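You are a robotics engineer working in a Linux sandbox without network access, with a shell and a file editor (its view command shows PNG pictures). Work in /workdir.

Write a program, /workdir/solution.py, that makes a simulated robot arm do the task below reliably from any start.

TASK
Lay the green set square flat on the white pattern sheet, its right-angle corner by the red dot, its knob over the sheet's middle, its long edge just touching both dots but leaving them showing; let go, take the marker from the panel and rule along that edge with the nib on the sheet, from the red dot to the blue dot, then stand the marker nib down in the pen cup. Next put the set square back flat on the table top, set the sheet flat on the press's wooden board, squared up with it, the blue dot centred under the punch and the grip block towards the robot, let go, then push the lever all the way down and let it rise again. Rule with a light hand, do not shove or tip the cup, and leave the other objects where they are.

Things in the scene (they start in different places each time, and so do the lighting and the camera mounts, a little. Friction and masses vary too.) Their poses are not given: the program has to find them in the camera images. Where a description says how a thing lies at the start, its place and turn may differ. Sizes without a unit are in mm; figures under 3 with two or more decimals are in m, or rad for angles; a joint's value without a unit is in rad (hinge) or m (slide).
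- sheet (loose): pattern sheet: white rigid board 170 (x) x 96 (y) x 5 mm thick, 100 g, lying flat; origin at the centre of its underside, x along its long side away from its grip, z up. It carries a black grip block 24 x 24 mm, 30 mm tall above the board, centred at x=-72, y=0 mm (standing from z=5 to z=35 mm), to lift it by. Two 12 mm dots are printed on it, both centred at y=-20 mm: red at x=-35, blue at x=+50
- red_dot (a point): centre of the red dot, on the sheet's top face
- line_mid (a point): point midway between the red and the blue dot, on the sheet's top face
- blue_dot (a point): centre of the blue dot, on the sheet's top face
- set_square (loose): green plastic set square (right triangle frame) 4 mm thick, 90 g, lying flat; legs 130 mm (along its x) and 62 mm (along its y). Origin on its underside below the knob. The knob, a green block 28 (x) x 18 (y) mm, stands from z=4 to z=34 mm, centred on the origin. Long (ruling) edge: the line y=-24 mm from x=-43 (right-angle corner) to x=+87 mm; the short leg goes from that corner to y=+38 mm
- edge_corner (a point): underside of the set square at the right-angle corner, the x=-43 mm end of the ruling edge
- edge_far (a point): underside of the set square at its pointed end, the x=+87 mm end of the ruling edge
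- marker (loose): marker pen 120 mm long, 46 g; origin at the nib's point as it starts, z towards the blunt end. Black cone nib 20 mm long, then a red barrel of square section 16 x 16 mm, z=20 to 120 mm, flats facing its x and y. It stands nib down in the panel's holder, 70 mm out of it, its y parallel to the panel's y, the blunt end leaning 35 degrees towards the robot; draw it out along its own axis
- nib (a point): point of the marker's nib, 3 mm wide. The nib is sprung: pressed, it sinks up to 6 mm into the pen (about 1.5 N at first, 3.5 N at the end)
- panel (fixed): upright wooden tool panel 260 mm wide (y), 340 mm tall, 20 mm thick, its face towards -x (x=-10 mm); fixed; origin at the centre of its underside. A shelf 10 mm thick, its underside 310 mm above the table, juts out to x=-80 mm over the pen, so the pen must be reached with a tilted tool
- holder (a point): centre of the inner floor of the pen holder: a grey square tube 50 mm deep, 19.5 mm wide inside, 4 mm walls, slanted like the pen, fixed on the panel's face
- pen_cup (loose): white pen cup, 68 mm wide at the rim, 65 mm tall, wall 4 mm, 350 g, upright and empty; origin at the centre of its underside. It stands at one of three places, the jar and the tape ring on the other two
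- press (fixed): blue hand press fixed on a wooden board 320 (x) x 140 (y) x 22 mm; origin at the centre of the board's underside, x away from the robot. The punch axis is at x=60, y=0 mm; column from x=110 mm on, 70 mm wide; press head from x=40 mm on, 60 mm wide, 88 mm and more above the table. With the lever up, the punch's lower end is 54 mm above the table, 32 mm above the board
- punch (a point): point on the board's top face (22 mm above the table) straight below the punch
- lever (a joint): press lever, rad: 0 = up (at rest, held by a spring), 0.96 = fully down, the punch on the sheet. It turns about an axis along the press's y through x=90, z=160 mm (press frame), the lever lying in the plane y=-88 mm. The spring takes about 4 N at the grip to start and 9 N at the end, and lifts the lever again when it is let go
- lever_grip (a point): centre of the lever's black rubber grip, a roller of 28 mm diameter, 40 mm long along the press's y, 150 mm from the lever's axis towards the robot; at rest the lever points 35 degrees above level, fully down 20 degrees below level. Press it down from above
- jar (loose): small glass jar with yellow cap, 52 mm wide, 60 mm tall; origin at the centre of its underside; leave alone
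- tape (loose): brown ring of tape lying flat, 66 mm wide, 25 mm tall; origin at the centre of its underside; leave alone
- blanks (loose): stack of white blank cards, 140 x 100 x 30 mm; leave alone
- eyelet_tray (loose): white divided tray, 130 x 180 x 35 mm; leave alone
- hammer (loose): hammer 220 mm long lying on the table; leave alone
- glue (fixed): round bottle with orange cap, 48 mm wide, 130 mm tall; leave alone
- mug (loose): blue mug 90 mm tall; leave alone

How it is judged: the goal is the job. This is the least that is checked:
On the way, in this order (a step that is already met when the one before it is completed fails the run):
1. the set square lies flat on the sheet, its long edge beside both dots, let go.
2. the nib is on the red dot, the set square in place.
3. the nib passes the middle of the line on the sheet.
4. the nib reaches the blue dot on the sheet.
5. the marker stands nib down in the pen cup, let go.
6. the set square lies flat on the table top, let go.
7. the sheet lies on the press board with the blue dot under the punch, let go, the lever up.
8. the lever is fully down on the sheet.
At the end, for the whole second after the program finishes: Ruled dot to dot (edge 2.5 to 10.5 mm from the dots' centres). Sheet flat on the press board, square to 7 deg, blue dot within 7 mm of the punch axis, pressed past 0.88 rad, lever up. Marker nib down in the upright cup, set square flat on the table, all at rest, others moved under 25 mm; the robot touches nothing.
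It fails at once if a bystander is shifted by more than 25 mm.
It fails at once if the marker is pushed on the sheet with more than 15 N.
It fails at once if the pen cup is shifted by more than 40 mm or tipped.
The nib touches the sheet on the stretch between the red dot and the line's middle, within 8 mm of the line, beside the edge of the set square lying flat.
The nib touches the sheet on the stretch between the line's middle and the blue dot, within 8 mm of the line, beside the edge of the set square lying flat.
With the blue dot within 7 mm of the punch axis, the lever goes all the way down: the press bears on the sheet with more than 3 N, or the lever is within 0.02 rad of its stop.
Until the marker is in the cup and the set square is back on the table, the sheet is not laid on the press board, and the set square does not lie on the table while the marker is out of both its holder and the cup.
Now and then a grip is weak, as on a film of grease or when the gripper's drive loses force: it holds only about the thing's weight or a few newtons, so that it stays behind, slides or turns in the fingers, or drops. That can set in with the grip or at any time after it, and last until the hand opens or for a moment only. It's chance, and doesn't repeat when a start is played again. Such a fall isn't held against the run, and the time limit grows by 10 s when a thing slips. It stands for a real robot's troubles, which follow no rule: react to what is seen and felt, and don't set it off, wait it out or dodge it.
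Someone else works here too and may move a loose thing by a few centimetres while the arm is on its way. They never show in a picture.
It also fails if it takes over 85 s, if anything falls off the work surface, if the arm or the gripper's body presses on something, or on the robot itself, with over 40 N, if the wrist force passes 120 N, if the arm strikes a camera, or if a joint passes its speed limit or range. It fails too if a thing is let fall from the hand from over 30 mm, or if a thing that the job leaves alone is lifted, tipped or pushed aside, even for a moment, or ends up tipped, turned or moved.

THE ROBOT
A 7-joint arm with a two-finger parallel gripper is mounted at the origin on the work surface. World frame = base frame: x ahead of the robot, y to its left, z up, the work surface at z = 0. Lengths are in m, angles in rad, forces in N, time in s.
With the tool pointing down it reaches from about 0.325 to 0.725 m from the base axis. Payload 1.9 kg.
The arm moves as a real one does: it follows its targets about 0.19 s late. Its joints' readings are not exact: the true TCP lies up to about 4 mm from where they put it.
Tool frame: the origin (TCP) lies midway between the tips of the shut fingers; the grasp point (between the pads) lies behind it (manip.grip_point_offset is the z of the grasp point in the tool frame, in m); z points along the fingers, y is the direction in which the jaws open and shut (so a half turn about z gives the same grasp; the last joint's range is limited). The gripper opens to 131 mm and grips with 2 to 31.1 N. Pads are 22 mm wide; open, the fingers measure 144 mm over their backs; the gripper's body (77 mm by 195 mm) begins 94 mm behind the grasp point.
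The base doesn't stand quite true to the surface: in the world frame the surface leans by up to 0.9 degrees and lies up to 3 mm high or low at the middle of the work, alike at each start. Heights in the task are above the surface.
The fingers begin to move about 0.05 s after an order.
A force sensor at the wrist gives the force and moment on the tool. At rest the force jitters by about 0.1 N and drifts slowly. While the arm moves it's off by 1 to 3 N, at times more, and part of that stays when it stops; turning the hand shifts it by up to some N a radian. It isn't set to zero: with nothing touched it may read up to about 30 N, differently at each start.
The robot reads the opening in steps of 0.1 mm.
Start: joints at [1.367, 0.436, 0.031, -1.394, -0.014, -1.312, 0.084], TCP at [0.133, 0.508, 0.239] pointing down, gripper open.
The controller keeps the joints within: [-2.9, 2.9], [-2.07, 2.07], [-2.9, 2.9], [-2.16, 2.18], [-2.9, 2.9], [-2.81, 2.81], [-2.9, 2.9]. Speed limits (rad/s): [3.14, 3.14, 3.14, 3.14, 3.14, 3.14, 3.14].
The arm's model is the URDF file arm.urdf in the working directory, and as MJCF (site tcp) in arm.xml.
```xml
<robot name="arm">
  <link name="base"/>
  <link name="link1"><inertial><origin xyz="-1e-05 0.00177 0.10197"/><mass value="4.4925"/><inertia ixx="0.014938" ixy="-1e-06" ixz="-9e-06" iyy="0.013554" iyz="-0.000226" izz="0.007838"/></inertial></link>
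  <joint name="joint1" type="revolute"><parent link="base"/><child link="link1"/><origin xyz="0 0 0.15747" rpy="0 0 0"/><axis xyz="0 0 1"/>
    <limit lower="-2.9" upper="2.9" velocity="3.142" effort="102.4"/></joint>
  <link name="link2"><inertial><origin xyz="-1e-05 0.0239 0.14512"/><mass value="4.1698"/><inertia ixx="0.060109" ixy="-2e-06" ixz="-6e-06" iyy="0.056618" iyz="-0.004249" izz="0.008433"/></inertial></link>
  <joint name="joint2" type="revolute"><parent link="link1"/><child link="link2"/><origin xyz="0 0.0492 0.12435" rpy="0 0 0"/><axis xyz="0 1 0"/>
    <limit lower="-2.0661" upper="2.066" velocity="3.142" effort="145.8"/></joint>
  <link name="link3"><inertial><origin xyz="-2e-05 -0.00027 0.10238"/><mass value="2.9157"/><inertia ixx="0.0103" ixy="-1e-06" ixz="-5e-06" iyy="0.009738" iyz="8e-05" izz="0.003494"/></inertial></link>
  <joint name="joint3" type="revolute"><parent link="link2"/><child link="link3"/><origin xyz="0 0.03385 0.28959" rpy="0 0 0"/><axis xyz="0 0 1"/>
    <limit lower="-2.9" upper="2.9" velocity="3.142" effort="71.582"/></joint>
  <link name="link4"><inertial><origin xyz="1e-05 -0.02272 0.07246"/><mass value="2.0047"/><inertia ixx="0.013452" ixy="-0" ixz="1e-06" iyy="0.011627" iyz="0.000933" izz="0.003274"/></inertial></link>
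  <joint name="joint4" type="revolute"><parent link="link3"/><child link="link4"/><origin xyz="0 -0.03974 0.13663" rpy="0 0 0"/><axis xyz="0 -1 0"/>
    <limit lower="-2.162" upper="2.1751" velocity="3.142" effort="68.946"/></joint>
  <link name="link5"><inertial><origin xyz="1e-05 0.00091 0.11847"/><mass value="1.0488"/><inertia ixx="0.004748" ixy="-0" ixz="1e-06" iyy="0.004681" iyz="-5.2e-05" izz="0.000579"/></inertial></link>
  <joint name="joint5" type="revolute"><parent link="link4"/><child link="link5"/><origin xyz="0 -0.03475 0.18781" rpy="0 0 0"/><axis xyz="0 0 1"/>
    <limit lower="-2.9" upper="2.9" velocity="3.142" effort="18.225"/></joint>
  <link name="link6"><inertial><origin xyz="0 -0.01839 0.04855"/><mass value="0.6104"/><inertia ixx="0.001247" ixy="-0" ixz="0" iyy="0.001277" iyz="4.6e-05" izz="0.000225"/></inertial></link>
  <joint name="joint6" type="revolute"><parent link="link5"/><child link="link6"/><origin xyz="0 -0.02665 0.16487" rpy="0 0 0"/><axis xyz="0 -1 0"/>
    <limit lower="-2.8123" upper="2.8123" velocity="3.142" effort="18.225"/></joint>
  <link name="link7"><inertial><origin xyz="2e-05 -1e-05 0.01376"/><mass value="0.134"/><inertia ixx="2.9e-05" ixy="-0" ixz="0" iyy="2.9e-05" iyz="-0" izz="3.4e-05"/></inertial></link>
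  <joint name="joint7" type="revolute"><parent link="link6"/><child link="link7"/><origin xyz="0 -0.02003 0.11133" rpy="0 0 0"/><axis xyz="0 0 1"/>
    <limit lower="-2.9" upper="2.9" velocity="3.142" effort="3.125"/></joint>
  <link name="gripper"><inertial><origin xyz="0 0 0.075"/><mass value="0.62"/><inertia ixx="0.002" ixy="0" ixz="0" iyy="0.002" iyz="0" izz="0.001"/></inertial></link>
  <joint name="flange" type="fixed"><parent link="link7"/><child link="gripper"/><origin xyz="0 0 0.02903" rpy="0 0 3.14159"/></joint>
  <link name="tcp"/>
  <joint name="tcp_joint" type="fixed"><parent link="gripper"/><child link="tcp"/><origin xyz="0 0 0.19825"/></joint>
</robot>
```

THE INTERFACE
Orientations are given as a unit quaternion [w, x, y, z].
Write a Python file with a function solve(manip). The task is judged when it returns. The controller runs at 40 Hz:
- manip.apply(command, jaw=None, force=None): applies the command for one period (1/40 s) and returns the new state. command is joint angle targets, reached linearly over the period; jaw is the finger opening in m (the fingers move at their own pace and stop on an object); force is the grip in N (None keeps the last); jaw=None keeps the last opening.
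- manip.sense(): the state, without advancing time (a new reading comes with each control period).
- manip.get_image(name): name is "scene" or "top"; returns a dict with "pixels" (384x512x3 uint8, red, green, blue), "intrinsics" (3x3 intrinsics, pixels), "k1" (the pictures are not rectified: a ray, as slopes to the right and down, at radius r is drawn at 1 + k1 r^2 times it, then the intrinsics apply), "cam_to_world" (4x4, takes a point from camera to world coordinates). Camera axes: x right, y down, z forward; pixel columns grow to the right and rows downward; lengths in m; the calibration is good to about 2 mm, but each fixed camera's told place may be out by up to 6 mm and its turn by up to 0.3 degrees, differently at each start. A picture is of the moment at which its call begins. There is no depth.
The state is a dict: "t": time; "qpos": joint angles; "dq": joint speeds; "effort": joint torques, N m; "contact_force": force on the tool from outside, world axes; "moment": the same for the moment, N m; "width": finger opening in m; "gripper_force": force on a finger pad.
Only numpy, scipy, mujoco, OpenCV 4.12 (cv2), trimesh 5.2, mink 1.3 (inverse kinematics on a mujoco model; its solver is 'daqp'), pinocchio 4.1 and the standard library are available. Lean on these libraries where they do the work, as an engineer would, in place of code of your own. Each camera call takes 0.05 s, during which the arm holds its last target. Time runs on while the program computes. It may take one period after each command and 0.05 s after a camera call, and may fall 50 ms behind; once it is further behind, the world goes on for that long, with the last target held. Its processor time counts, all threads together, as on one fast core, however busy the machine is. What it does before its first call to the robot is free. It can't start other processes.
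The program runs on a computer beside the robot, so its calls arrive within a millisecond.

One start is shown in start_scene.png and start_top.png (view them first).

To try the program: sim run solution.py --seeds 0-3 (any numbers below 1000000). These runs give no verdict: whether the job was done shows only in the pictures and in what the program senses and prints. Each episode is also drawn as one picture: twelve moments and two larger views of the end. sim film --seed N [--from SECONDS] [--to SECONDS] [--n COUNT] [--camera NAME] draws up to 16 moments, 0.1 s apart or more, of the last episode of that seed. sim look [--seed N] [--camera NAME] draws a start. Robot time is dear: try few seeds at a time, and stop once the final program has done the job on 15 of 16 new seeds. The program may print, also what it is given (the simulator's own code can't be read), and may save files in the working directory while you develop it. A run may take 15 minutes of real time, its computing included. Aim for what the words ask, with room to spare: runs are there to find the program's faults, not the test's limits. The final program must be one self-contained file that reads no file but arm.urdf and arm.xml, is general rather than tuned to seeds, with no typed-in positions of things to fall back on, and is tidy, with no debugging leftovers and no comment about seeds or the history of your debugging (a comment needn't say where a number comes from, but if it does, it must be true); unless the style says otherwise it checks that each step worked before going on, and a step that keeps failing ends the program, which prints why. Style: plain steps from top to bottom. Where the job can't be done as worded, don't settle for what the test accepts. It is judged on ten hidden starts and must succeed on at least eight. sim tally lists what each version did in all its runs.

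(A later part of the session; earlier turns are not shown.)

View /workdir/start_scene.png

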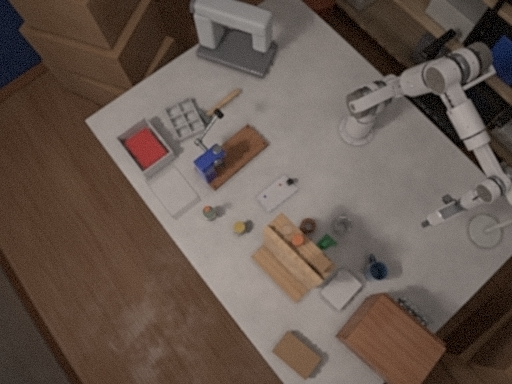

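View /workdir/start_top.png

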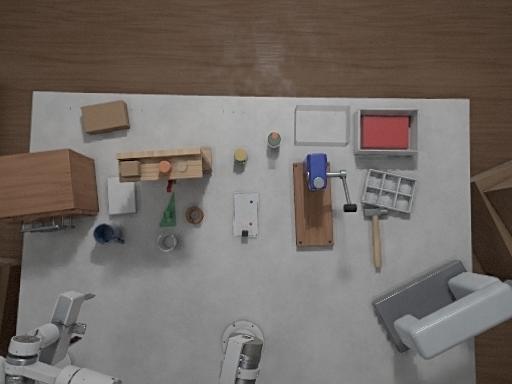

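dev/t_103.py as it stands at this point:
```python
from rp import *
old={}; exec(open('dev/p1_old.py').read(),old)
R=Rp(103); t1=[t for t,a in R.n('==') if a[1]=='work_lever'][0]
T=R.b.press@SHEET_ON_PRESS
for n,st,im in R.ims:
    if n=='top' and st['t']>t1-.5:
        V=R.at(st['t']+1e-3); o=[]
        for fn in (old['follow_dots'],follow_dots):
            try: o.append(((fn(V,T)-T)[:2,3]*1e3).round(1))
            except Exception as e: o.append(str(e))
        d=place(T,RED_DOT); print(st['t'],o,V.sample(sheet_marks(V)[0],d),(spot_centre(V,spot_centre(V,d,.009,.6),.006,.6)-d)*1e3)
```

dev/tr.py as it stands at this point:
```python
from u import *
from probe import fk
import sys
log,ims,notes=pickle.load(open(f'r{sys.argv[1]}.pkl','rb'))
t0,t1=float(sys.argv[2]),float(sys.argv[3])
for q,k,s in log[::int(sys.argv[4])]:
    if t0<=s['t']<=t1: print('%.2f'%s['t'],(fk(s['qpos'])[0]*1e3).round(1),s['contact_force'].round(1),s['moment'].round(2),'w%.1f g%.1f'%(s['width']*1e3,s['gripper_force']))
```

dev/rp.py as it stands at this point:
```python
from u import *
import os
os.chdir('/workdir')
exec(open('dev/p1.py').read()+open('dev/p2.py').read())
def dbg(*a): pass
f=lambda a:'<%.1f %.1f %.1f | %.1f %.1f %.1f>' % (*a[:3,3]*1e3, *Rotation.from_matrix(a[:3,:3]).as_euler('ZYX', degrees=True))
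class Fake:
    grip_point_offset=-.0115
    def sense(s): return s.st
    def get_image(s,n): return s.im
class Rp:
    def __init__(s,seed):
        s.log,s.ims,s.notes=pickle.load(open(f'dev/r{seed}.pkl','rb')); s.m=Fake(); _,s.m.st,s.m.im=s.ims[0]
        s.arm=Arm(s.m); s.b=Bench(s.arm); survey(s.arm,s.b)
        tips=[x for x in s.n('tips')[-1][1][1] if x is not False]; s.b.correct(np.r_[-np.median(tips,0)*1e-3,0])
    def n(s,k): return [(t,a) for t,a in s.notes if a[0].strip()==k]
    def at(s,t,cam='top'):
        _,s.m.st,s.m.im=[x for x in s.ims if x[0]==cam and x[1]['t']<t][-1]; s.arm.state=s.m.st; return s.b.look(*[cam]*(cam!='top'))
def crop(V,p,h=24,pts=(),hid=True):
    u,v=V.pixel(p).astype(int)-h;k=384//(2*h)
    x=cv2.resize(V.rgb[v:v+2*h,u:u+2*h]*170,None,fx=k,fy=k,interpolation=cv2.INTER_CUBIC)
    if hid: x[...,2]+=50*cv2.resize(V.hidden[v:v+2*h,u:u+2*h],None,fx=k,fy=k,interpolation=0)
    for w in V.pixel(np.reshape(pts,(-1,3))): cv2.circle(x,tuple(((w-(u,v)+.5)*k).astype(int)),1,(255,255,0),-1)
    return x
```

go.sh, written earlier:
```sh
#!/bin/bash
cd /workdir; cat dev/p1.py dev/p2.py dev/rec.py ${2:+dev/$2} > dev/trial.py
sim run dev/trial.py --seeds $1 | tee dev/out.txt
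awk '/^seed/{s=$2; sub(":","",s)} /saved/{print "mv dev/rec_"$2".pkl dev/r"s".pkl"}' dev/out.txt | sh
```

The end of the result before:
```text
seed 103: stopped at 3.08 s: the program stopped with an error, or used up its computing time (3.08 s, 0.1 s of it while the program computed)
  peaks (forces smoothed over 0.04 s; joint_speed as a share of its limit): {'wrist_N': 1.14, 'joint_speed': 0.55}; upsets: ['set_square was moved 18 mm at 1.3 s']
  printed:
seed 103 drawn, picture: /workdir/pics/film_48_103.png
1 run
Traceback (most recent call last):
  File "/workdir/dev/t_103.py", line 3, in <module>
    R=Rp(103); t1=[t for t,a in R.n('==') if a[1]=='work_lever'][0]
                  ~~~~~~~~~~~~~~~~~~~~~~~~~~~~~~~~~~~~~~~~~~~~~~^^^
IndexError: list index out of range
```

```bash
cd /workdir/dev && cat out.txt; cat rec.py; grep -n "^def " p1.py | tail -25; diff p1_old.py p1.py
```

```text
seed 103: stopped at 3.08 s: the program stopped with an error, or used up its computing time (3.08 s, 0.1 s of it while the program computed)
  peaks (forces smoothed over 0.04 s; joint_speed as a share of its limit): {'wrist_N': 1.14, 'joint_speed': 0.55}; upsets: ['set_square was moved 18 mm at 1.3 s']
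  printed:
    Traceback (most recent call last):
      File "/workdir/dev/trial.py", line 1485, in solve
        try: _solve(_R)
             ~~~~~~^^^^
      File "/workdir/dev/trial.py", line 1447, in solve
        attempt(match_camera_to_arm, arm, bench)
        ~~~~~~~^^^^^^^^^^^^^^^^^^^^^^^^^^^^^^^^^
      File "/workdir/dev/trial.py", line 965, in attempt
        outcome = step(arm, bench)
      File "/workdir/dev/trial.py", line 1281, in match_camera_to_arm
        return f"camera matched to the arm, it was {np.linalg.norm(bench.shift) / MM:.1f} mm out"
                                                    ~~~~~~~~~~~~~~^^^^^^^^^^^^^
    TypeError: unsupported operand type(s) for *: 'dict' and 'dict'
    0.00 == survey
    0.20    seen <567.8 30.8 0.0 | -5.3 0.0 0.0> <416.2 246.3 0.0 | 18.6 0.0 0.0> <376.0 338.0 0.0 | 0.0 0.0 0.0> holder <631.0 232.8 111.7 | 0.9 -35.0 0.0> 5
      0.0 s  found everything
    0.20 == match_camera_to_arm
    3.02 tips [array([-3.1, 11.8]), array([-3. , 12.2]), array([-3.5, 11.9]), array([-3. , 12.3]), array([-3. , 11.9])] <590.0 -80.0 200.0 | 0.0 -43.0 180.0>
    saved 42041743
seed 103 drawn, picture: /workdir/pics/film_48_103.png
1 run


# ---- development recorder
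import pickle, warnings; warnings.simplefilter("ignore", UserWarning)
np.set_printoptions(precision=2, suppress=True, linewidth=170)
class _Rec:
    def __init__(s, m): s.m=m; s.log=[]; s.ims=[]; s.grip_point_offset=m.grip_point_offset; s.notes=[]
    def apply(s, q, **k):
        r=s.m.apply(q, **k)
        if k.get('jaw') is not None: s.jaw=k['jaw']; s.g=30
        if getattr(s,'jaw',1)==0 and .01<r['width']<.027 and len(s.log)>9 and abs(s.log[-6][2]['width']-r['width'])<3e-4 and abs(r['gripper_force']-s.g)>4:
            s.g=r['gripper_force']; print('%.2f    PADFORCE %.1f'%(r['t'],s.g))
        s.log.append((np.array(q), k, r)); return r
    def sense(s): return s.m.sense()
    def get_image(s, n):
        st=s.m.sense(); im=s.m.get_image(n); s.ims.append((n, st, im)); return im
def _f(a):
    if isinstance(a, np.ndarray) and a.shape==(4,4):
        return '<%.1f %.1f %.1f | %.1f %.1f %.1f>' % (*a[:3,3]*1e3, *Rotation.from_matrix(a[:3,:3]).as_euler('ZYX', degrees=True))
    return '%.3f' % a if isinstance(a, float) else str(a)
def dbg(*a):
    t=_R.m.sense()['t']; _R.notes.append((t,a)); print('%.2f' % t, *map(_f, a))
_solve=solve
def solve(manip):
    global _R
    _R=_Rec(manip)
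    try: _solve(_R)
    finally:
        n=int(abs(_R.ims[0][2]['cam_to_world'][0,3])*1e8)
        pickle.dump((_R.log,_R.ims,_R.notes), open('/workdir/dev/rec_%d.pkl'%n,'wb')); print('saved', n)
63:def box(x, y, z):
68:def prism(outline, z):
72:def edges(z, *segments):
257:def fit(residual, count):
266:def long_axis(points):
273:def find_wood(view, name, x_range, half_width, z, outline, allowed):
294:def find_fixtures(view):
307:def find_square(view, z):
320:def follow_square(view, guess, turn=False):
332:def spot_centre(view, point, radius, level):
345:def dot_centre(view, mark, point, level=0.6):
355:def sheet_marks(view):
368:def align(model, seen, z):
376:def find_sheet(view, z, last, crowded=False):
411:def follow_dots(view, sheet):
422:def find_cup(view, press, last=None):
456:def find_bystanders(view):
470:def fit_marker(view, moved, count):
476:def red_patches(view, z):
481:def find_marker_in_holder(view, panel):
492:def find_marker_in_cup(view, cup):
507:def find_marker_lying(view):
523:def narrow_dark(light, width):
528:def find_marker_in_hand(view, expected, pivot):
560:def find_fingertips(view, tool):
344a345,354
> def dot_centre(view, mark, point, level=0.6):
>     """Centre of the dot near point: by its mark, then by its sharper darkness unless a shadow leads that astray."""
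>     near = point + box(range(-12, 13), range(-12, 13), (0,))
>     strength = view.sample(mark, near)
>     weight = np.maximum(strength - 0.6 * strength.max(), 0) + 1e-9
>     coarse = weight @ near / weight.sum()
>     fine = spot_centre(view, coarse, DOT_RADIUS, level)
>     return fine if np.linalg.norm(fine - coarse) < 3 * MM else coarse
> 
> 
395,396c405,406
<     centres = np.array([spot_centre(view, red, DOT_RADIUS, 0.6),
<                         spot_centre(view, blue, DOT_RADIUS, 0.15 if crowded else 0.6),
---
>     centres = np.array([dot_centre(view, marks[0], red),
>                         dot_centre(view, marks[1], blue, 0.15 if crowded else 0.6),
405c415
<             centre = spot_centre(view, spot_centre(view, dot, 9 * MM, 0.6), DOT_RADIUS, 0.6)
---
>             centre = dot_centre(view, image, dot)
```

```bash
cd /workdir/dev && cat build.py; sed -i 's#> dev/trial.py#| sed "s/norm(bench.shift)/norm(bench.shift[\x27top\x27])/" > dev/trial.py#' go.sh; cat go.sh; grep -n "shift\b" ../solution.py | grep -n "self.shift\|bench.shift"; ./go.sh 103 | tail -70; python3 t_103.py
```

```text
import re
s=open('/workdir/dev/p1.py').read()+open('/workdir/dev/p2.py').read()
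drop=re.compile(r"^\s*(dbg\(|bench.look\('scene'\)|fs = \[\]|fs.append|bench.square_by_dots\(1\))")
s=''.join(l for l in s.splitlines(True) if not drop.match(l))
for a,b in (('{"top": np.zeros(3), "scene": np.zeros(3)}  # corrections to the cameras\' told places','np.zeros(3)  # correction to the top camera\'s told place'),('def look(self, camera="top")','def look(self)'),('get_image(camera), self.shift[camera]','get_image("top"), self.shift'),('self.shift["top"] = self.shift["top"] + shift','self.shift = self.shift + shift')):
    assert a in s,a; s=s.replace(a,b)
open('/workdir/solution.py','w').write(s)
#!/bin/bash
cd /workdir; cat dev/p1.py dev/p2.py dev/rec.py ${2:+dev/$2} | sed "s/norm(bench.shift)/norm(bench.shift['top'])/" > dev/trial.py
sim run dev/trial.py --seeds $1 | tee dev/out.txt
awk '/^seed/{s=$2; sub(":","",s)} /saved/{print "mv dev/rec_"$2".pkl dev/r"s".pkl"}' dev/out.txt | sh
9:821:        self.shift = np.zeros(3)  # correction to the top camera's told place
10:832:        view = View(self.arm.manip.get_image("top"), self.shift)
13:845:        self.shift = self.shift + shift
16:1264:    return f"camera matched to the arm, it was {np.linalg.norm(bench.shift) / MM:.1f} mm out"
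seed 103: ran (64.48 s, 0.06 s of it while the program computed)
  peaks (forces smoothed over 0.04 s; joint_speed as a share of its limit): {'wrist_N': 31.15, 'joint_speed': 0.71}; upsets: ['set_square was moved 18 mm at 1.3 s']
  printed:
    0.00 == survey
    0.16    seen <567.8 30.8 0.0 | -5.3 0.0 0.0> <416.3 246.3 0.0 | 18.6 0.0 0.0> <376.0 338.0 0.0 | 0.0 0.0 0.0> holder <631.1 232.7 111.7 | 0.9 -35.0 0.0> 5
      0.0 s  found everything
    0.16 == match_camera_to_arm
    2.98 tips [array([-3.1, 11.8]), array([-3. , 12.3]), array([-3.5, 11.9]), array([-3. , 12.3]), array([-3. , 11.9])] <590.0 -80.0 200.0 | 0.0 -43.0 180.0>
      2.9 s  camera matched to the arm, it was 12.3 mm out
    3.03 == lay_square_on_sheet
    4.46    again <0.7 -0.0 0.0 | 0.0 0.0 0.0> <422.0 217.5 10.9 | 18.4 -14.3 180.0>
    5.66    PADFORCE 12.7
    5.68    PADFORCE 6.0
      6.0 s  lay_square_on_sheet failed: the grip is too weak to carry the set square
      6.1 s  on putting it back, it slipped out of the fingers
    7.43    seen <571.0 18.8 0.0 | -5.3 0.0 0.0> <419.5 213.1 0.0 | 18.6 0.0 0.0> <379.0 326.1 0.0 | 0.0 0.0 0.0> holder <633.7 221.1 111.7 | 0.9 -35.0 0.0> 5
    7.43 == lay_square_on_sheet
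    8.48    again <3.1 0.0 0.0 | 0.0 0.0 0.0> <422.2 214.1 10.9 | 18.6 -14.3 180.0>
    12.78    misplaced [0.03 0.28 0.  ]
    12.78    down <571.8 29.2 5.1 | -5.2 0.0 0.0>
    14.28    seen <570.8 18.9 0.0 | -5.2 0.0 0.0> <573.0 29.0 5.0 | -5.2 0.0 0.0> <379.0 326.1 0.0 | 0.0 0.0 0.0> holder <633.8 221.0 111.7 | 0.9 -35.0 0.0> 5
    14.28    dots [-36.27  48.73] [6.24 6.29]
     14.2 s  set square laid, its edge 6.2 and 6.3 mm from the dots
    14.28 == take_marker
    14.28    grasp <588.3 220.4 180.8 | 0.9 -46.5 180.0> <-103.4 0.0 210.0 | 0.0 -35.0 0.0>
    17.01    PADFORCE 13.9
    17.06    PADFORCE 9.2
     17.6 s  take_marker failed: the grip is too weak to carry the marker
    18.86    seen <570.8 19.0 0.0 | -5.2 0.0 0.0> <572.9 29.1 5.0 | -5.3 0.0 0.0> <379.0 326.2 0.0 | 0.0 0.0 0.0> holder <630.2 214.2 111.7 | 0.9 -35.0 0.0> 5
    18.86 == take_marker
    18.86    grasp <584.6 213.5 180.8 | 0.9 -46.5 180.0> <-107.1 -6.9 210.0 | 0.0 -35.0 0.0>
    22.68    give [-0.    4.27  0.  ]
     22.7 s  marker in hand
    22.68 == rule_line
    24.66    inhand <11.5 -0.0 -1.2 | 0.0 -5.8 0.0> [11.09 11.06 11.86 11.55 11.5 ]
    24.66    dots [-36.15  48.85] [6.27 6.25]
    25.76    again <-0.5 -0.0 0.0 | -0.0 0.0 0.0> <524.0 4.1 88.9 | -5.3 -11.5 180.0>
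    27.18    nib <533.5 3.2 7.0 | -5.3 -5.8 0.0>
    31.53    inhand <-1.9 -0.0 0.8 | 0.0 0.7 -0.0> [-0.82 -0.07 -3.49 -3.23 -1.94]
     31.5 s  line ruled with 1.5 to 2.6 N on the nib
    31.53 == stand_marker_in_cup
    33.18    cup <0.0 0.0 0.0 | 0.0 0.0 0.0> <386.5 313.6 85.0 | 28.4 -6.2 -165.6>
    36.31    cupfloor <376.2 331.7 6.7 | 30.0 -0.0 14.3>
    37.73    seen <570.8 19.0 0.0 | -5.2 0.0 0.0> <572.4 29.2 5.0 | -5.2 0.0 0.0> <379.0 326.2 0.0 | 0.0 0.0 0.0> cup <368.7 345.0 4.0 | -61.1 34.4 0.0> 5
     37.7 s  marker in the cup, the edge now 6.3 and 6.4 mm from the dots
    37.73 == return_square_to_table
    38.91    again <-0.1 0.1 0.0 | -0.0 0.0 0.0> <575.3 29.0 15.9 | -5.2 -14.3 180.0>
    43.78    down <389.3 234.5 -0.1 | 18.6 0.0 0.0>
    45.18    seen <570.8 19.0 0.0 | -5.2 0.0 0.0> <392.2 231.9 0.0 | 19.1 0.0 0.0> <379.0 326.2 0.0 | 0.0 0.0 0.0> cup <368.4 344.9 4.0 | -60.4 34.4 0.0> 5
     45.1 s  set square back on the table
    45.18 == lay_sheet_in_press
    46.26    again <0.1 -0.0 -0.0 | -0.0 0.0 0.0> <501.4 25.4 10.7 | -5.2 -11.5 180.0>
    47.93    PADFORCE 12.7
    47.96    PADFORCE 7.6
    47.98    PADFORCE 30.0
    48.06    lifted <-5.9 -0.6 0.0 | -0.0 0.0 0.0>
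     48.0 s  lay_sheet_in_press failed: the sheet does not sit firm and level in the fingers
     51.1 s  lay_sheet_in_press failed: the sheet is not to be seen
     55.1 s  lay_sheet_in_press failed: the sheet is not to be seen
     59.1 s  lay_sheet_in_press failed: the sheet is not to be seen
     63.1 s  lay_sheet_in_press failed: the sheet is not to be seen
    Stopped: lay_sheet_in_press failed 5 times, last because the sheet is not to be seen.
    saved 42041743
seed 103 drawn, picture: /workdir/pics/film_49_103.png
1 run
Traceback (most recent call last):
  File "/workdir/dev/t_103.py", line 3, in <module>
    R=Rp(103); t1=[t for t,a in R.n('==') if a[1]=='work_lever'][0]
                  ~~~~~~~~~~~~~~~~~~~~~~~~~~~~~~~~~~~~~~~~~~~~~~^^^
IndexError: list index out of range
```

```bash
cd /workdir && sim film --seed 103 --from 47.4 --to 52 --n 12; cd dev; python3 tr.py 103 47.4 51.2 0.1
cat > t.py <<'E'
from rp import *
R=Rp(103); L=[]
for t in (46.3,48.1,51.3,55.3):
    V=R.at(t); L.append(crop(V,R.b.sheet[:3,3],48))
cv2.imwrite('/workdir/dev/o.png',np.clip(np.hstack(L),0,255)[...,::-1])
E
python3 t.py
```

View /workdir/dev/o.png

```text
picture: /workdir/pics/part_3_103.png
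Traceback (most recent call last):
  File "/workdir/dev/tr.py", line 6, in <module>
    for q,k,s in log[::int(sys.argv[4])]:
                       ~~~^^^^^^^^^^^^^
ValueError: invalid literal for int() with base 10: '0.1'
[ WARN:0@0.657] global loadsave.cpp:1063 imwrite_ Unsupported depth image for selected encoder is fallbacked to CV_8U.
```

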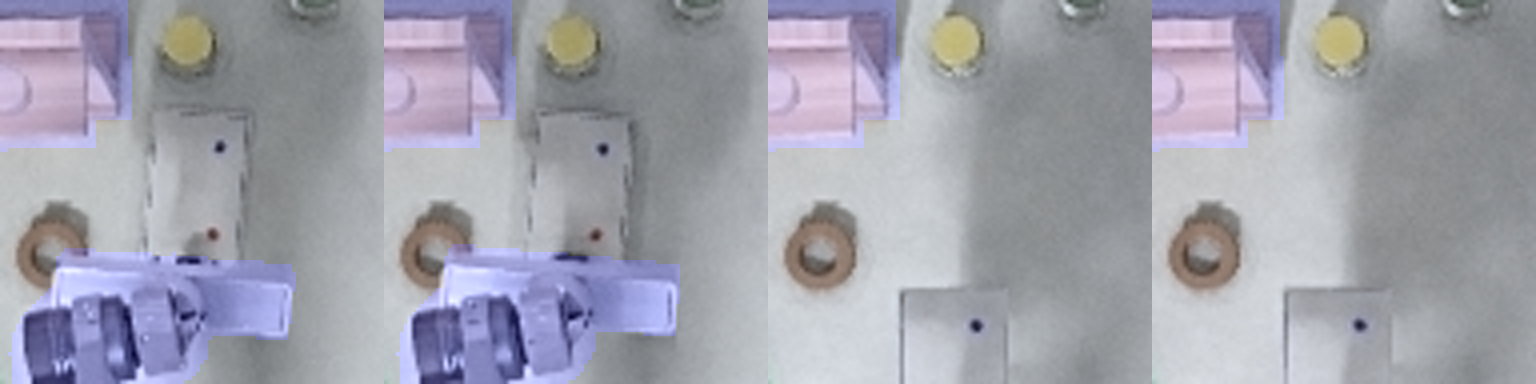

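View /workdir/pics/part_3_103.png

```bash
cd /workdir/dev; cat tr.py; python3 tr.py 103 47.4 51.4 2
```

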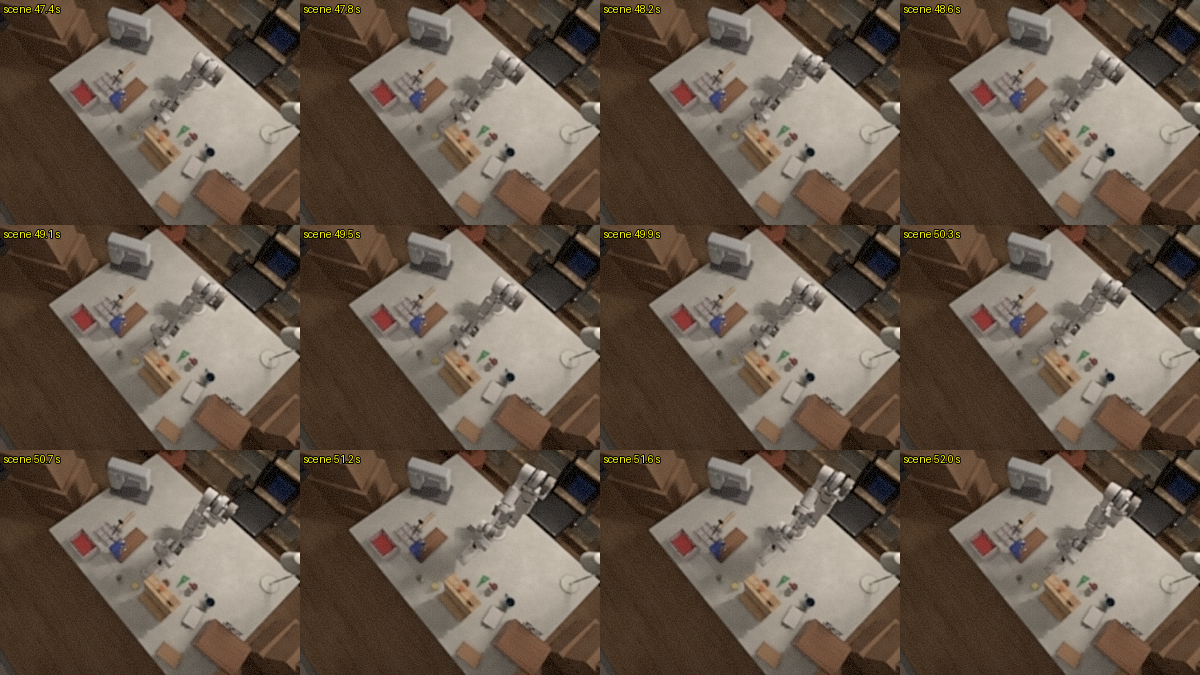

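```text
from u import *
from probe import fk
import sys
log,ims,notes=pickle.load(open(f'r{sys.argv[1]}.pkl','rb'))
t0,t1=float(sys.argv[2]),float(sys.argv[3])
for q,k,s in log[::int(sys.argv[4])]:
    if t0<=s['t']<=t1: print('%.2f'%s['t'],(fk(s['qpos'])[0]*1e3).round(1),s['contact_force'].round(1),s['moment'].round(2),'w%.1f g%.1f'%(s['width']*1e3,s['gripper_force']))
47.43 [501.6  25.3  11.2] [ 1.2 -1.1 15.6] [-0.47 -0.16  0.05] w23.8 g30.0
47.48 [501.6  25.3  11.2] [ 1.  -1.1 15.9] [-0.47 -0.14  0.04] w23.8 g30.0
47.53 [501.6  25.3  11.2] [ 1.  -1.1 15.6] [-0.46 -0.15  0.02] w23.8 g30.0
47.58 [501.4  25.3  11.2] [ 1.6 -1.2 13.2] [-0.47 -0.28  0.02] w23.8 g30.0
47.63 [500.   25.3  11.9] [ 0.9 -0.3 12.7] [-0.45 -0.14  0.01] w23.8 g30.0
47.68 [498.5  25.   14.4] [ 0.9 -1.  11.7] [-0.46 -0.01  0.01] w23.8 g30.0
47.73 [499.1  25.2  19. ] [ 2.  -1.6 12.2] [-0.48 -0.09  0.03] w23.8 g30.0
47.78 [500.3  25.4  24.8] [ 2.4 -0.4 12.3] [-0.45 -0.12  0.03] w23.8 g30.0
47.83 [501.2  25.5  30.8] [ 1.8 -1.2 13.2] [-0.45 -0.13  0.04] w23.8 g30.0
47.88 [501.7  25.5  35.9] [ 1.5 -0.6 13.5] [-0.45 -0.12  0.04] w23.8 g30.0
47.93 [502.1  25.4  40. ] [ 1.4 -1.3 13.4] [-0.48 -0.19  0.  ] w24.0 g12.7
47.98 [501.8  25.5  42.5] [-0.9 -1.3 14.3] [-0.47 -0.04  0.04] w23.8 g30.0
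48.08 [501.3  25.2  44.3] [ 1.9 -1.5 13. ] [-0.48 -0.12  0.01] w23.8 g30.0
48.13 [501.2  25.2  44.8] [ 1.7 -1.  13.1] [-0.48 -0.11  0.02] w23.8 g30.0
48.18 [501.2  25.3  45. ] [ 1.3 -1.1 13. ] [-0.47 -0.11  0.01] w23.8 g30.0
48.23 [501.2  25.2  44.8] [ 1.  -1.  12.6] [-0.47 -0.08  0.01] w23.8 g30.0
48.28 [502.1  25.3  44.1] [ 1.5 -1.2 13.3] [-0.47 -0.11  0.03] w23.8 g30.0
48.33 [502.8  25.6  42.3] [ 1.9 -1.  13.4] [-0.48 -0.15  0.02] w23.8 g30.0
48.38 [502.6  25.6  39.1] [ 1.6 -0.2 13.8] [-0.48 -0.12  0.02] w23.8 g30.0
48.43 [502.   25.5  35.1] [ 2.  -0.7 12.8] [-0.48 -0.12  0.02] w23.8 g30.0
48.48 [502.1  25.5  31.6] [-0.2 -1.2 15.8] [-0.51 -0.46  0.02] w23.8 g30.0
48.53 [502.9  25.5  29.7] [ 0.9 -1.5 16. ] [-0.53 -0.53  0.01] w23.8 g30.0
48.58 [502.7  25.6  28. ] [ 0.5 -1.2 15.4] [-0.54 -0.53  0.01] w23.8 g30.0
48.63 [502.3  25.6  26.8] [ 0.4 -0.8 15.8] [-0.51 -0.52  0.04] w23.8 g30.0
48.68 [502.2  25.6  26.2] [ 0.2 -0.9 16.6] [-0.52 -0.52  0.01] w23.8 g30.0
48.73 [502.1  25.6  25.8] [ 0.1 -1.1 16.4] [-0.52 -0.5   0.01] w23.8 g30.0
48.78 [502.   25.6  25.5] [ 0.4 -0.9 16.8] [-0.5  -0.51  0.02] w23.8 g30.0
48.83 [502.   25.6  25.4] [-0.  -0.8 17.1] [-0.49 -0.51  0.03] w23.8 g30.0
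48.88 [502.   25.6  25.3] [ 0.1 -0.7 16.7] [-0.49 -0.54  0.03] w23.8 g30.0
48.93 [501.9  25.5  25.2] [ 0.  -0.9 16.9] [-0.49 -0.52  0.04] w23.8 g30.0
48.98 [502.   25.5  24.8] [ 0.2 -1.  16.6] [-0.51 -0.52  0.02] w23.8 g30.0
49.03 [501.8  25.5  23.9] [ 0.6 -0.4 16.6] [-0.49 -0.51  0.04] w23.8 g30.0
49.08 [501.6  25.5  22.8] [ 0.2 -0.4 16.4] [-0.48 -0.5   0.05] w23.8 g30.0
49.13 [501.5  25.5  21.7] [ 0.9 -0.9 16.2] [-0.5  -0.52  0.04] w23.8 g30.0
49.18 [501.5  25.5  20.6] [ 0.7 -0.7 15.7] [-0.49 -0.51  0.05] w23.8 g30.0
49.23 [501.4  25.5  19.4] [-0.1 -0.5 16.3] [-0.51 -0.53  0.03] w23.8 g30.0
49.28 [501.4  25.4  18.2] [-0.1 -0.9 15.8] [-0.51 -0.52  0.04] w23.8 g30.0
49.33 [501.4  25.4  17. ] [-0.2 -0.7 16.4] [-0.5  -0.52  0.04] w23.8 g30.0
49.38 [501.3  25.4  16. ] [ 0.4 -1.  16.4] [-0.52 -0.52  0.03] w23.8 g30.0
49.43 [501.3  25.4  15.2] [ 0.6 -0.5 16.1] [-0.5  -0.51  0.04] w23.8 g30.0
49.48 [501.3  25.4  14.6] [ 0.3 -0.7 16.1] [-0.52 -0.52  0.03] w23.8 g30.0
49.53 [501.4  25.4  14.1] [ 0.8 -0.2 15.9] [-0.52 -0.53  0.02] w23.8 g30.0
49.58 [501.4  25.4  13.5] [ 0.4 -0.9 15.8] [-0.52 -0.52  0.02] w23.8 g30.0
49.63 [501.4  25.5  13. ] [ 0.  -1.  15.7] [-0.53 -0.51  0.03] w23.8 g30.0
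49.68 [501.4  25.4  12.5] [ 0.1 -1.2 15.8] [-0.53 -0.5  -0.  ] w23.8 g30.0
49.73 [501.8  25.5  12.4] [-2.1  0.1 26.5] [-0.32 -0.44  0.04] w23.8 g30.0
49.78 [502.   25.5  12.4] [-1.4 -0.7 22.3] [-0.46 -0.31  0.03] w23.8 g30.0
49.83 [502.   25.5  12.4] [-2.3 -0.4 25.2] [-0.42 -0.19  0.02] w23.8 g30.0
49.88 [502.   25.5  12.4] [-2.3 -0.2 24.9] [-0.4  -0.21  0.04] w23.8 g30.0
49.93 [502.   25.5  12.4] [-2.2 -0.3 24.9] [-0.4  -0.2   0.04] w23.8 g30.0
49.98 [502.   25.5  12.4] [-2.  -0.3 24.3] [-0.41 -0.23  0.03] w23.8 g30.0
50.03 [502.   25.5  12.4] [-1.3 -0.5 22.8] [-0.44 -0.32  0.03] w23.8 g30.0
50.08 [502.   25.5  12.5] [ 1.9 -1.4 15.3] [-0.62 -0.68 -0.01] w23.8 g30.0
50.13 [500.7  25.3  13.4] [ 2.7 -0.8 12.3] [-0.47 -0.56  0.05] w23.8 g30.0
50.18 [496.2  25.   16.9] [ 0.5 -2.  10.2] [-0.47  0.01  0.01] w23.8 g30.0
50.23 [494.7  24.9  24.5] [ 1.  -1.4 12.6] [-0.47 -0.05  0.04] w23.8 g30.0
50.28 [495.4  25.   35.1] [ 0.7 -0.5 12.9] [-0.47 -0.11  0.02] w23.8 g30.0
50.33 [495.8  25.3  45.3] [ 1.4 -2.1 13.9] [-0.45 -0.13  0.03] w23.8 g30.0
50.38 [495.7  25.5  53.1] [ 1.7 -1.5 14.5] [-0.45 -0.13  0.03] w23.8 g30.0
50.43 [495.1  25.3  58.1] [ 1.9 -1.2 13. ] [-0.45 -0.13  0.03] w23.8 g30.0
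50.48 [493.8  25.1  61.3] [ 1.4 -1.1 12.9] [-0.47 -0.14  0.02] w23.8 g30.0
50.53 [491.5  25.   64.3] [ 1.4 -0.4 12.2] [-0.47 -0.16  0.02] w23.8 g30.0
50.58 [487.   25.2  68.6] [ 1.5 -0.5 11. ] [-0.46 -0.19  0.02] w23.8 g30.0
50.63 [479.   25.5  74.5] [ 1.2 -0.9 11.3] [-0.44 -0.17  0.03] w23.8 g30.0
50.68 [467.8  25.5  82.9] [ 3.1 -0.6 12.3] [-0.47 -0.19  0.03] w23.8 g30.0
50.73 [453.7  25.7  93.8] [ 5.   1.6 12.2] [-0.44 -0.19  0.03] w23.8 g30.0
50.78 [437.1  25.8 107. ] [ 1.4  1.6 12.1] [-0.46 -0.18  0.03] w23.8 g30.0
50.83 [418.8  25.9 121.6] [ 1.7  1.2 12.6] [-0.46 -0.17  0.02] w23.8 g30.0
50.88 [399.6  26.  136.7] [ 1.5 -1.3 11.5] [-0.47 -0.14  0.02] w23.8 g30.0
50.93 [380.7  26.1 151.4] [ 1.4  0.2 11.2] [-0.44 -0.13  0.04] w23.8 g30.0
50.98 [363.1  26.1 164.7] [ 1.4 -0.9 12.6] [-0.45 -0.11  0.03] w23.8 g30.0
51.03 [347.8  26.1 176.1] [ 2.9 -0.  12.4] [-0.47 -0.09  0.04] w23.8 g30.0
51.08 [335.5  26.  184.9] [ 2.1 -1.5 14.1] [-0.46 -0.11  0.03] w23.8 g30.0
51.13 [326.4  25.9 191.2] [ 2.3 -2.1 12.7] [-0.47 -0.12  0.05] w23.8 g30.0
51.23 [316.2  25.6 197.6] [ 1.  -2.1 13.1] [-0.46 -0.15  0.04] w23.8 g30.0
51.28 [313.7  25.6 198.8] [ 1.7 -1.5 12.8] [-0.46 -0.17  0.04] w23.8 g30.0
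51.33 [312.4  25.7 199.2] [ 1.6 -1.1 13.5] [-0.46 -0.18  0.02] w23.8 g30.0
51.38 [311.9  25.8 199.1] [ 1.3 -1.2 12.8] [-0.46 -0.16  0.03] w23.8 g30.0
```

```bash
cd /workdir/dev; python3 tr.py 103 15.9 17.8 4; echo; python3 tr.py 103 20.4 22.8 3; cat x2.py
```

```text
15.93 [552.  221.6 225.2] [ 0.9 -0.5 14. ] [-0.44 -0.15  0.  ] w42.0 g0.0
16.03 [558.5 220.9 220.8] [ 1.4 -2.2 14.1] [-0.45 -0.16 -0.02] w42.0 g0.0
16.13 [566.5 221.  210.2] [ 0.2 -0.8 14. ] [-0.44 -0.15 -0.  ] w42.0 g0.0
16.23 [574.9 220.8 197.8] [ 1.2 -1.  13.8] [-0.46 -0.16 -0.02] w42.0 g0.0
16.33 [581.6 220.3 187.6] [ 1.7 -1.1 13.5] [-0.45 -0.14 -0.02] w42.0 g0.0
16.43 [585.6 219.9 182.9] [ 1.3 -1.3 14.1] [-0.44 -0.14 -0.02] w42.0 g0.0
16.53 [587.3 220.3 181.7] [ 1.5 -1.4 14.1] [-0.45 -0.15 -0.02] w42.0 g0.0
16.63 [587.9 220.7 181.3] [ 1.3 -1.  13.9] [-0.45 -0.14 -0.03] w42.0 g0.0
16.73 [588.1 220.8 181.1] [ 1.  -1.3 14. ] [-0.46 -0.15 -0.02] w28.7 g0.0
16.83 [588.2 221.1 181.1] [ 0.9 -1.3 14.5] [-0.44 -0.15 -0.03] w15.9 g29.6
16.93 [588.2 221.  181.1] [ 0.2 -1.2 14.6] [-0.39 -0.14  0.03] w15.9 g29.7
17.03 [588.3 221.6 181.1] [ 0.5 -0.8 14.5] [-0.32 -0.15  0.09] w15.9 g10.2
17.13 [588.4 221.6 181. ] [ 1.  -0.4 13.9] [-0.27 -0.15  0.14] w15.9 g8.7
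17.23 [588.4 221.6 181. ] [ 1.5 -0.3 13.9] [-0.24 -0.16  0.18] w15.9 g8.7
17.33 [587.7 221.6 181.3] [ 2.  -0.  12.8] [-0.18 -0.1   0.24] w15.9 g8.7
17.43 [587.6 220.9 182. ] [ 1.5 -0.7 14.2] [-0.43 -0.18  0.01] w17.5 g0.0
17.53 [587.8 218.9 181.6] [ 1.1 -1.1 14. ] [-0.46 -0.15 -0.01] w33.6 g0.0
17.63 [588.  219.2 181.2] [ 1.2 -1.3 13.8] [-0.44 -0.14 -0.01] w39.2 g0.0
17.73 [587.9 219.4 181.1] [ 1.5 -0.9 13.8] [-0.44 -0.13  0.  ] w39.9 g0.0

20.46 [553.  214.3 223.1] [ 2.1 -2.2 14.8] [-0.44 -0.18 -0.  ] w42.0 g0.0
20.53 [558.6 214.1 216.3] [ 0.8 -1.9 14. ] [-0.45 -0.16 -0.01] w42.0 g0.0
20.61 [564.9 214.2 207.4] [ 0.9 -0.9 14.2] [-0.43 -0.14  0.01] w42.0 g0.0
20.68 [571.2 214.  198.2] [ 1.4 -1.3 14.6] [-0.45 -0.16  0.  ] w42.0 g0.0
20.76 [576.5 213.6 190.2] [ 1.7 -0.5 13.5] [-0.45 -0.14 -0.  ] w42.0 g0.0
20.83 [580.3 213.2 184.9] [ 1.7 -1.1 13.5] [-0.43 -0.13  0.01] w42.0 g0.0
20.91 [582.5 213.1 182.6] [ 1.3 -1.4 13.8] [-0.45 -0.15 -0.02] w42.0 g0.0
20.98 [583.6 213.3 181.8] [ 1.4 -1.2 13.9] [-0.46 -0.15 -0.01] w42.0 g0.0
21.06 [584.1 213.6 181.4] [ 1.3 -0.9 14.2] [-0.45 -0.16  0.01] w42.0 g0.0
21.13 [584.3 213.8 181.2] [ 1.2 -1.1 14.1] [-0.45 -0.15 -0.01] w37.3 g0.0
21.21 [584.4 213.8 181.1] [ 1.5 -1.3 13.8] [-0.44 -0.14  0.  ] w23.8 g0.0
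21.28 [584.8 220.8 181.7] [ 1.5  2.4 14.4] [-0.22 -0.14  0.2 ] w15.9 g29.6
21.36 [585.3 220.1 181.8] [ 0.9  3.7 13.6] [0.6  0.19 1.  ] w15.9 g29.7
21.43 [585.2 220.1 181.7] [-0.3  4.2 14.1] [0.63 0.18 1.03] w15.9 g29.7
21.51 [585.1 220.1 181.7] [-0.4  3.9 14.2] [0.55 0.05 0.93] w15.9 g29.7
21.58 [585.1 220.1 181.7] [-0.4  3.8 14.6] [0.53 0.01 0.92] w15.9 g29.7
21.66 [585.1 220.1 181.7] [ 1.1  3.9 13.4] [ 0.55 -0.04  0.95] w15.9 g29.7
21.73 [584.8 220.1 181.8] [ 2.1  3.6 12.2] [ 0.55 -0.08  0.93] w15.9 g29.6
21.81 [584.  220.2 182.3] [ 2.3  3.7 12.4] [ 0.49 -0.09  0.9 ] w15.9 g29.6
21.88 [582.8 220.1 183.9] [ 2.1  4.6 11.4] [ 0.47 -0.01  0.86] w15.9 g29.6
21.96 [581.  220.  186.7] [ 1.8  4.4 12.2] [ 0.57 -0.01  0.98] w15.9 g29.7
22.03 [578.5 219.9 190.5] [ 2.3  4.8 11.6] [ 0.56 -0.01  0.95] w15.9 g29.7
22.11 [575.3 219.7 195.1] [ 2.   3.6 12.4] [ 0.52 -0.02  0.91] w15.9 g29.7
22.18 [571.4 219.5 200.5] [ 1.2  4.1 12.2] [ 0.6  -0.01  0.98] w15.9 g29.7
22.26 [567.2 219.2 206.7] [ 0.5  4.2 12.8] [ 0.5  -0.04  0.88] w15.9 g29.7
22.33 [562.4 215.7 212.9] [ 1.4  1.4 13.5] [-0.01 -0.06  0.42] w15.9 g29.6
22.41 [557.5 214.  219.2] [ 1.  -0.6 13.3] [-0.21 -0.04  0.21] w15.9 g29.6
22.48 [553.  212.9 225.3] [ 1.1 -1.1 13.8] [-0.47 -0.04 -0.02] w15.9 g29.6
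22.56 [549.2 214.  231.3] [ 2.1 -1.1 13.2] [-0.44 -0.06 -0.  ] w15.9 g29.6
22.63 [545.9 215.4 236.3] [ 1.3 -1.6 13.3] [-0.43 -0.06 -0.01] w15.9 g29.6
22.71 [543.2 215.9 240. ] [ 1.1 -1.1 13. ] [-0.44 -0.06  0.  ] w15.9 g29.6
22.78 [541.6 216.3 242.3] [ 1.7 -1.  12.9] [-0.44 -0.07  0.01] w15.9 g29.6
_once=set()
def _fault(k):
    n=int(abs(_R.ims[0][2]['cam_to_world'][0,3])*1e8)
    if k in FAULTS.get(n,()) and k not in _once: _once.add(k); dbg('FAULT',k); return True
_step=Arm.step
def _s(self,T=None,**g):
    if self.held is not None and not g:
        y=self.tool[1,3]; w=round(self.held_width*1e3)
        if (w==16 and y<.08 and _fault('marker')) or (w==18 and y<.2 and _fault('square')) or (w==24 and y<-.13 and _fault('sheet')): g=dict(jaw=self.held_width+.012)
        elif self.state['width']>self.held_width+.004: g=dict(jaw=0.)
    _step(self,T,**g)
Arm.step=_s
_draw=draw_line
def draw_line(arm,bench):
    if _fault('regrip'): bench.strokes=3; raise Failed('injected')
    _draw(arm,bench)
FAULTS={43672514:('marker',),40688174:('regrip','sheet'),40977545:('regrip',)}
```

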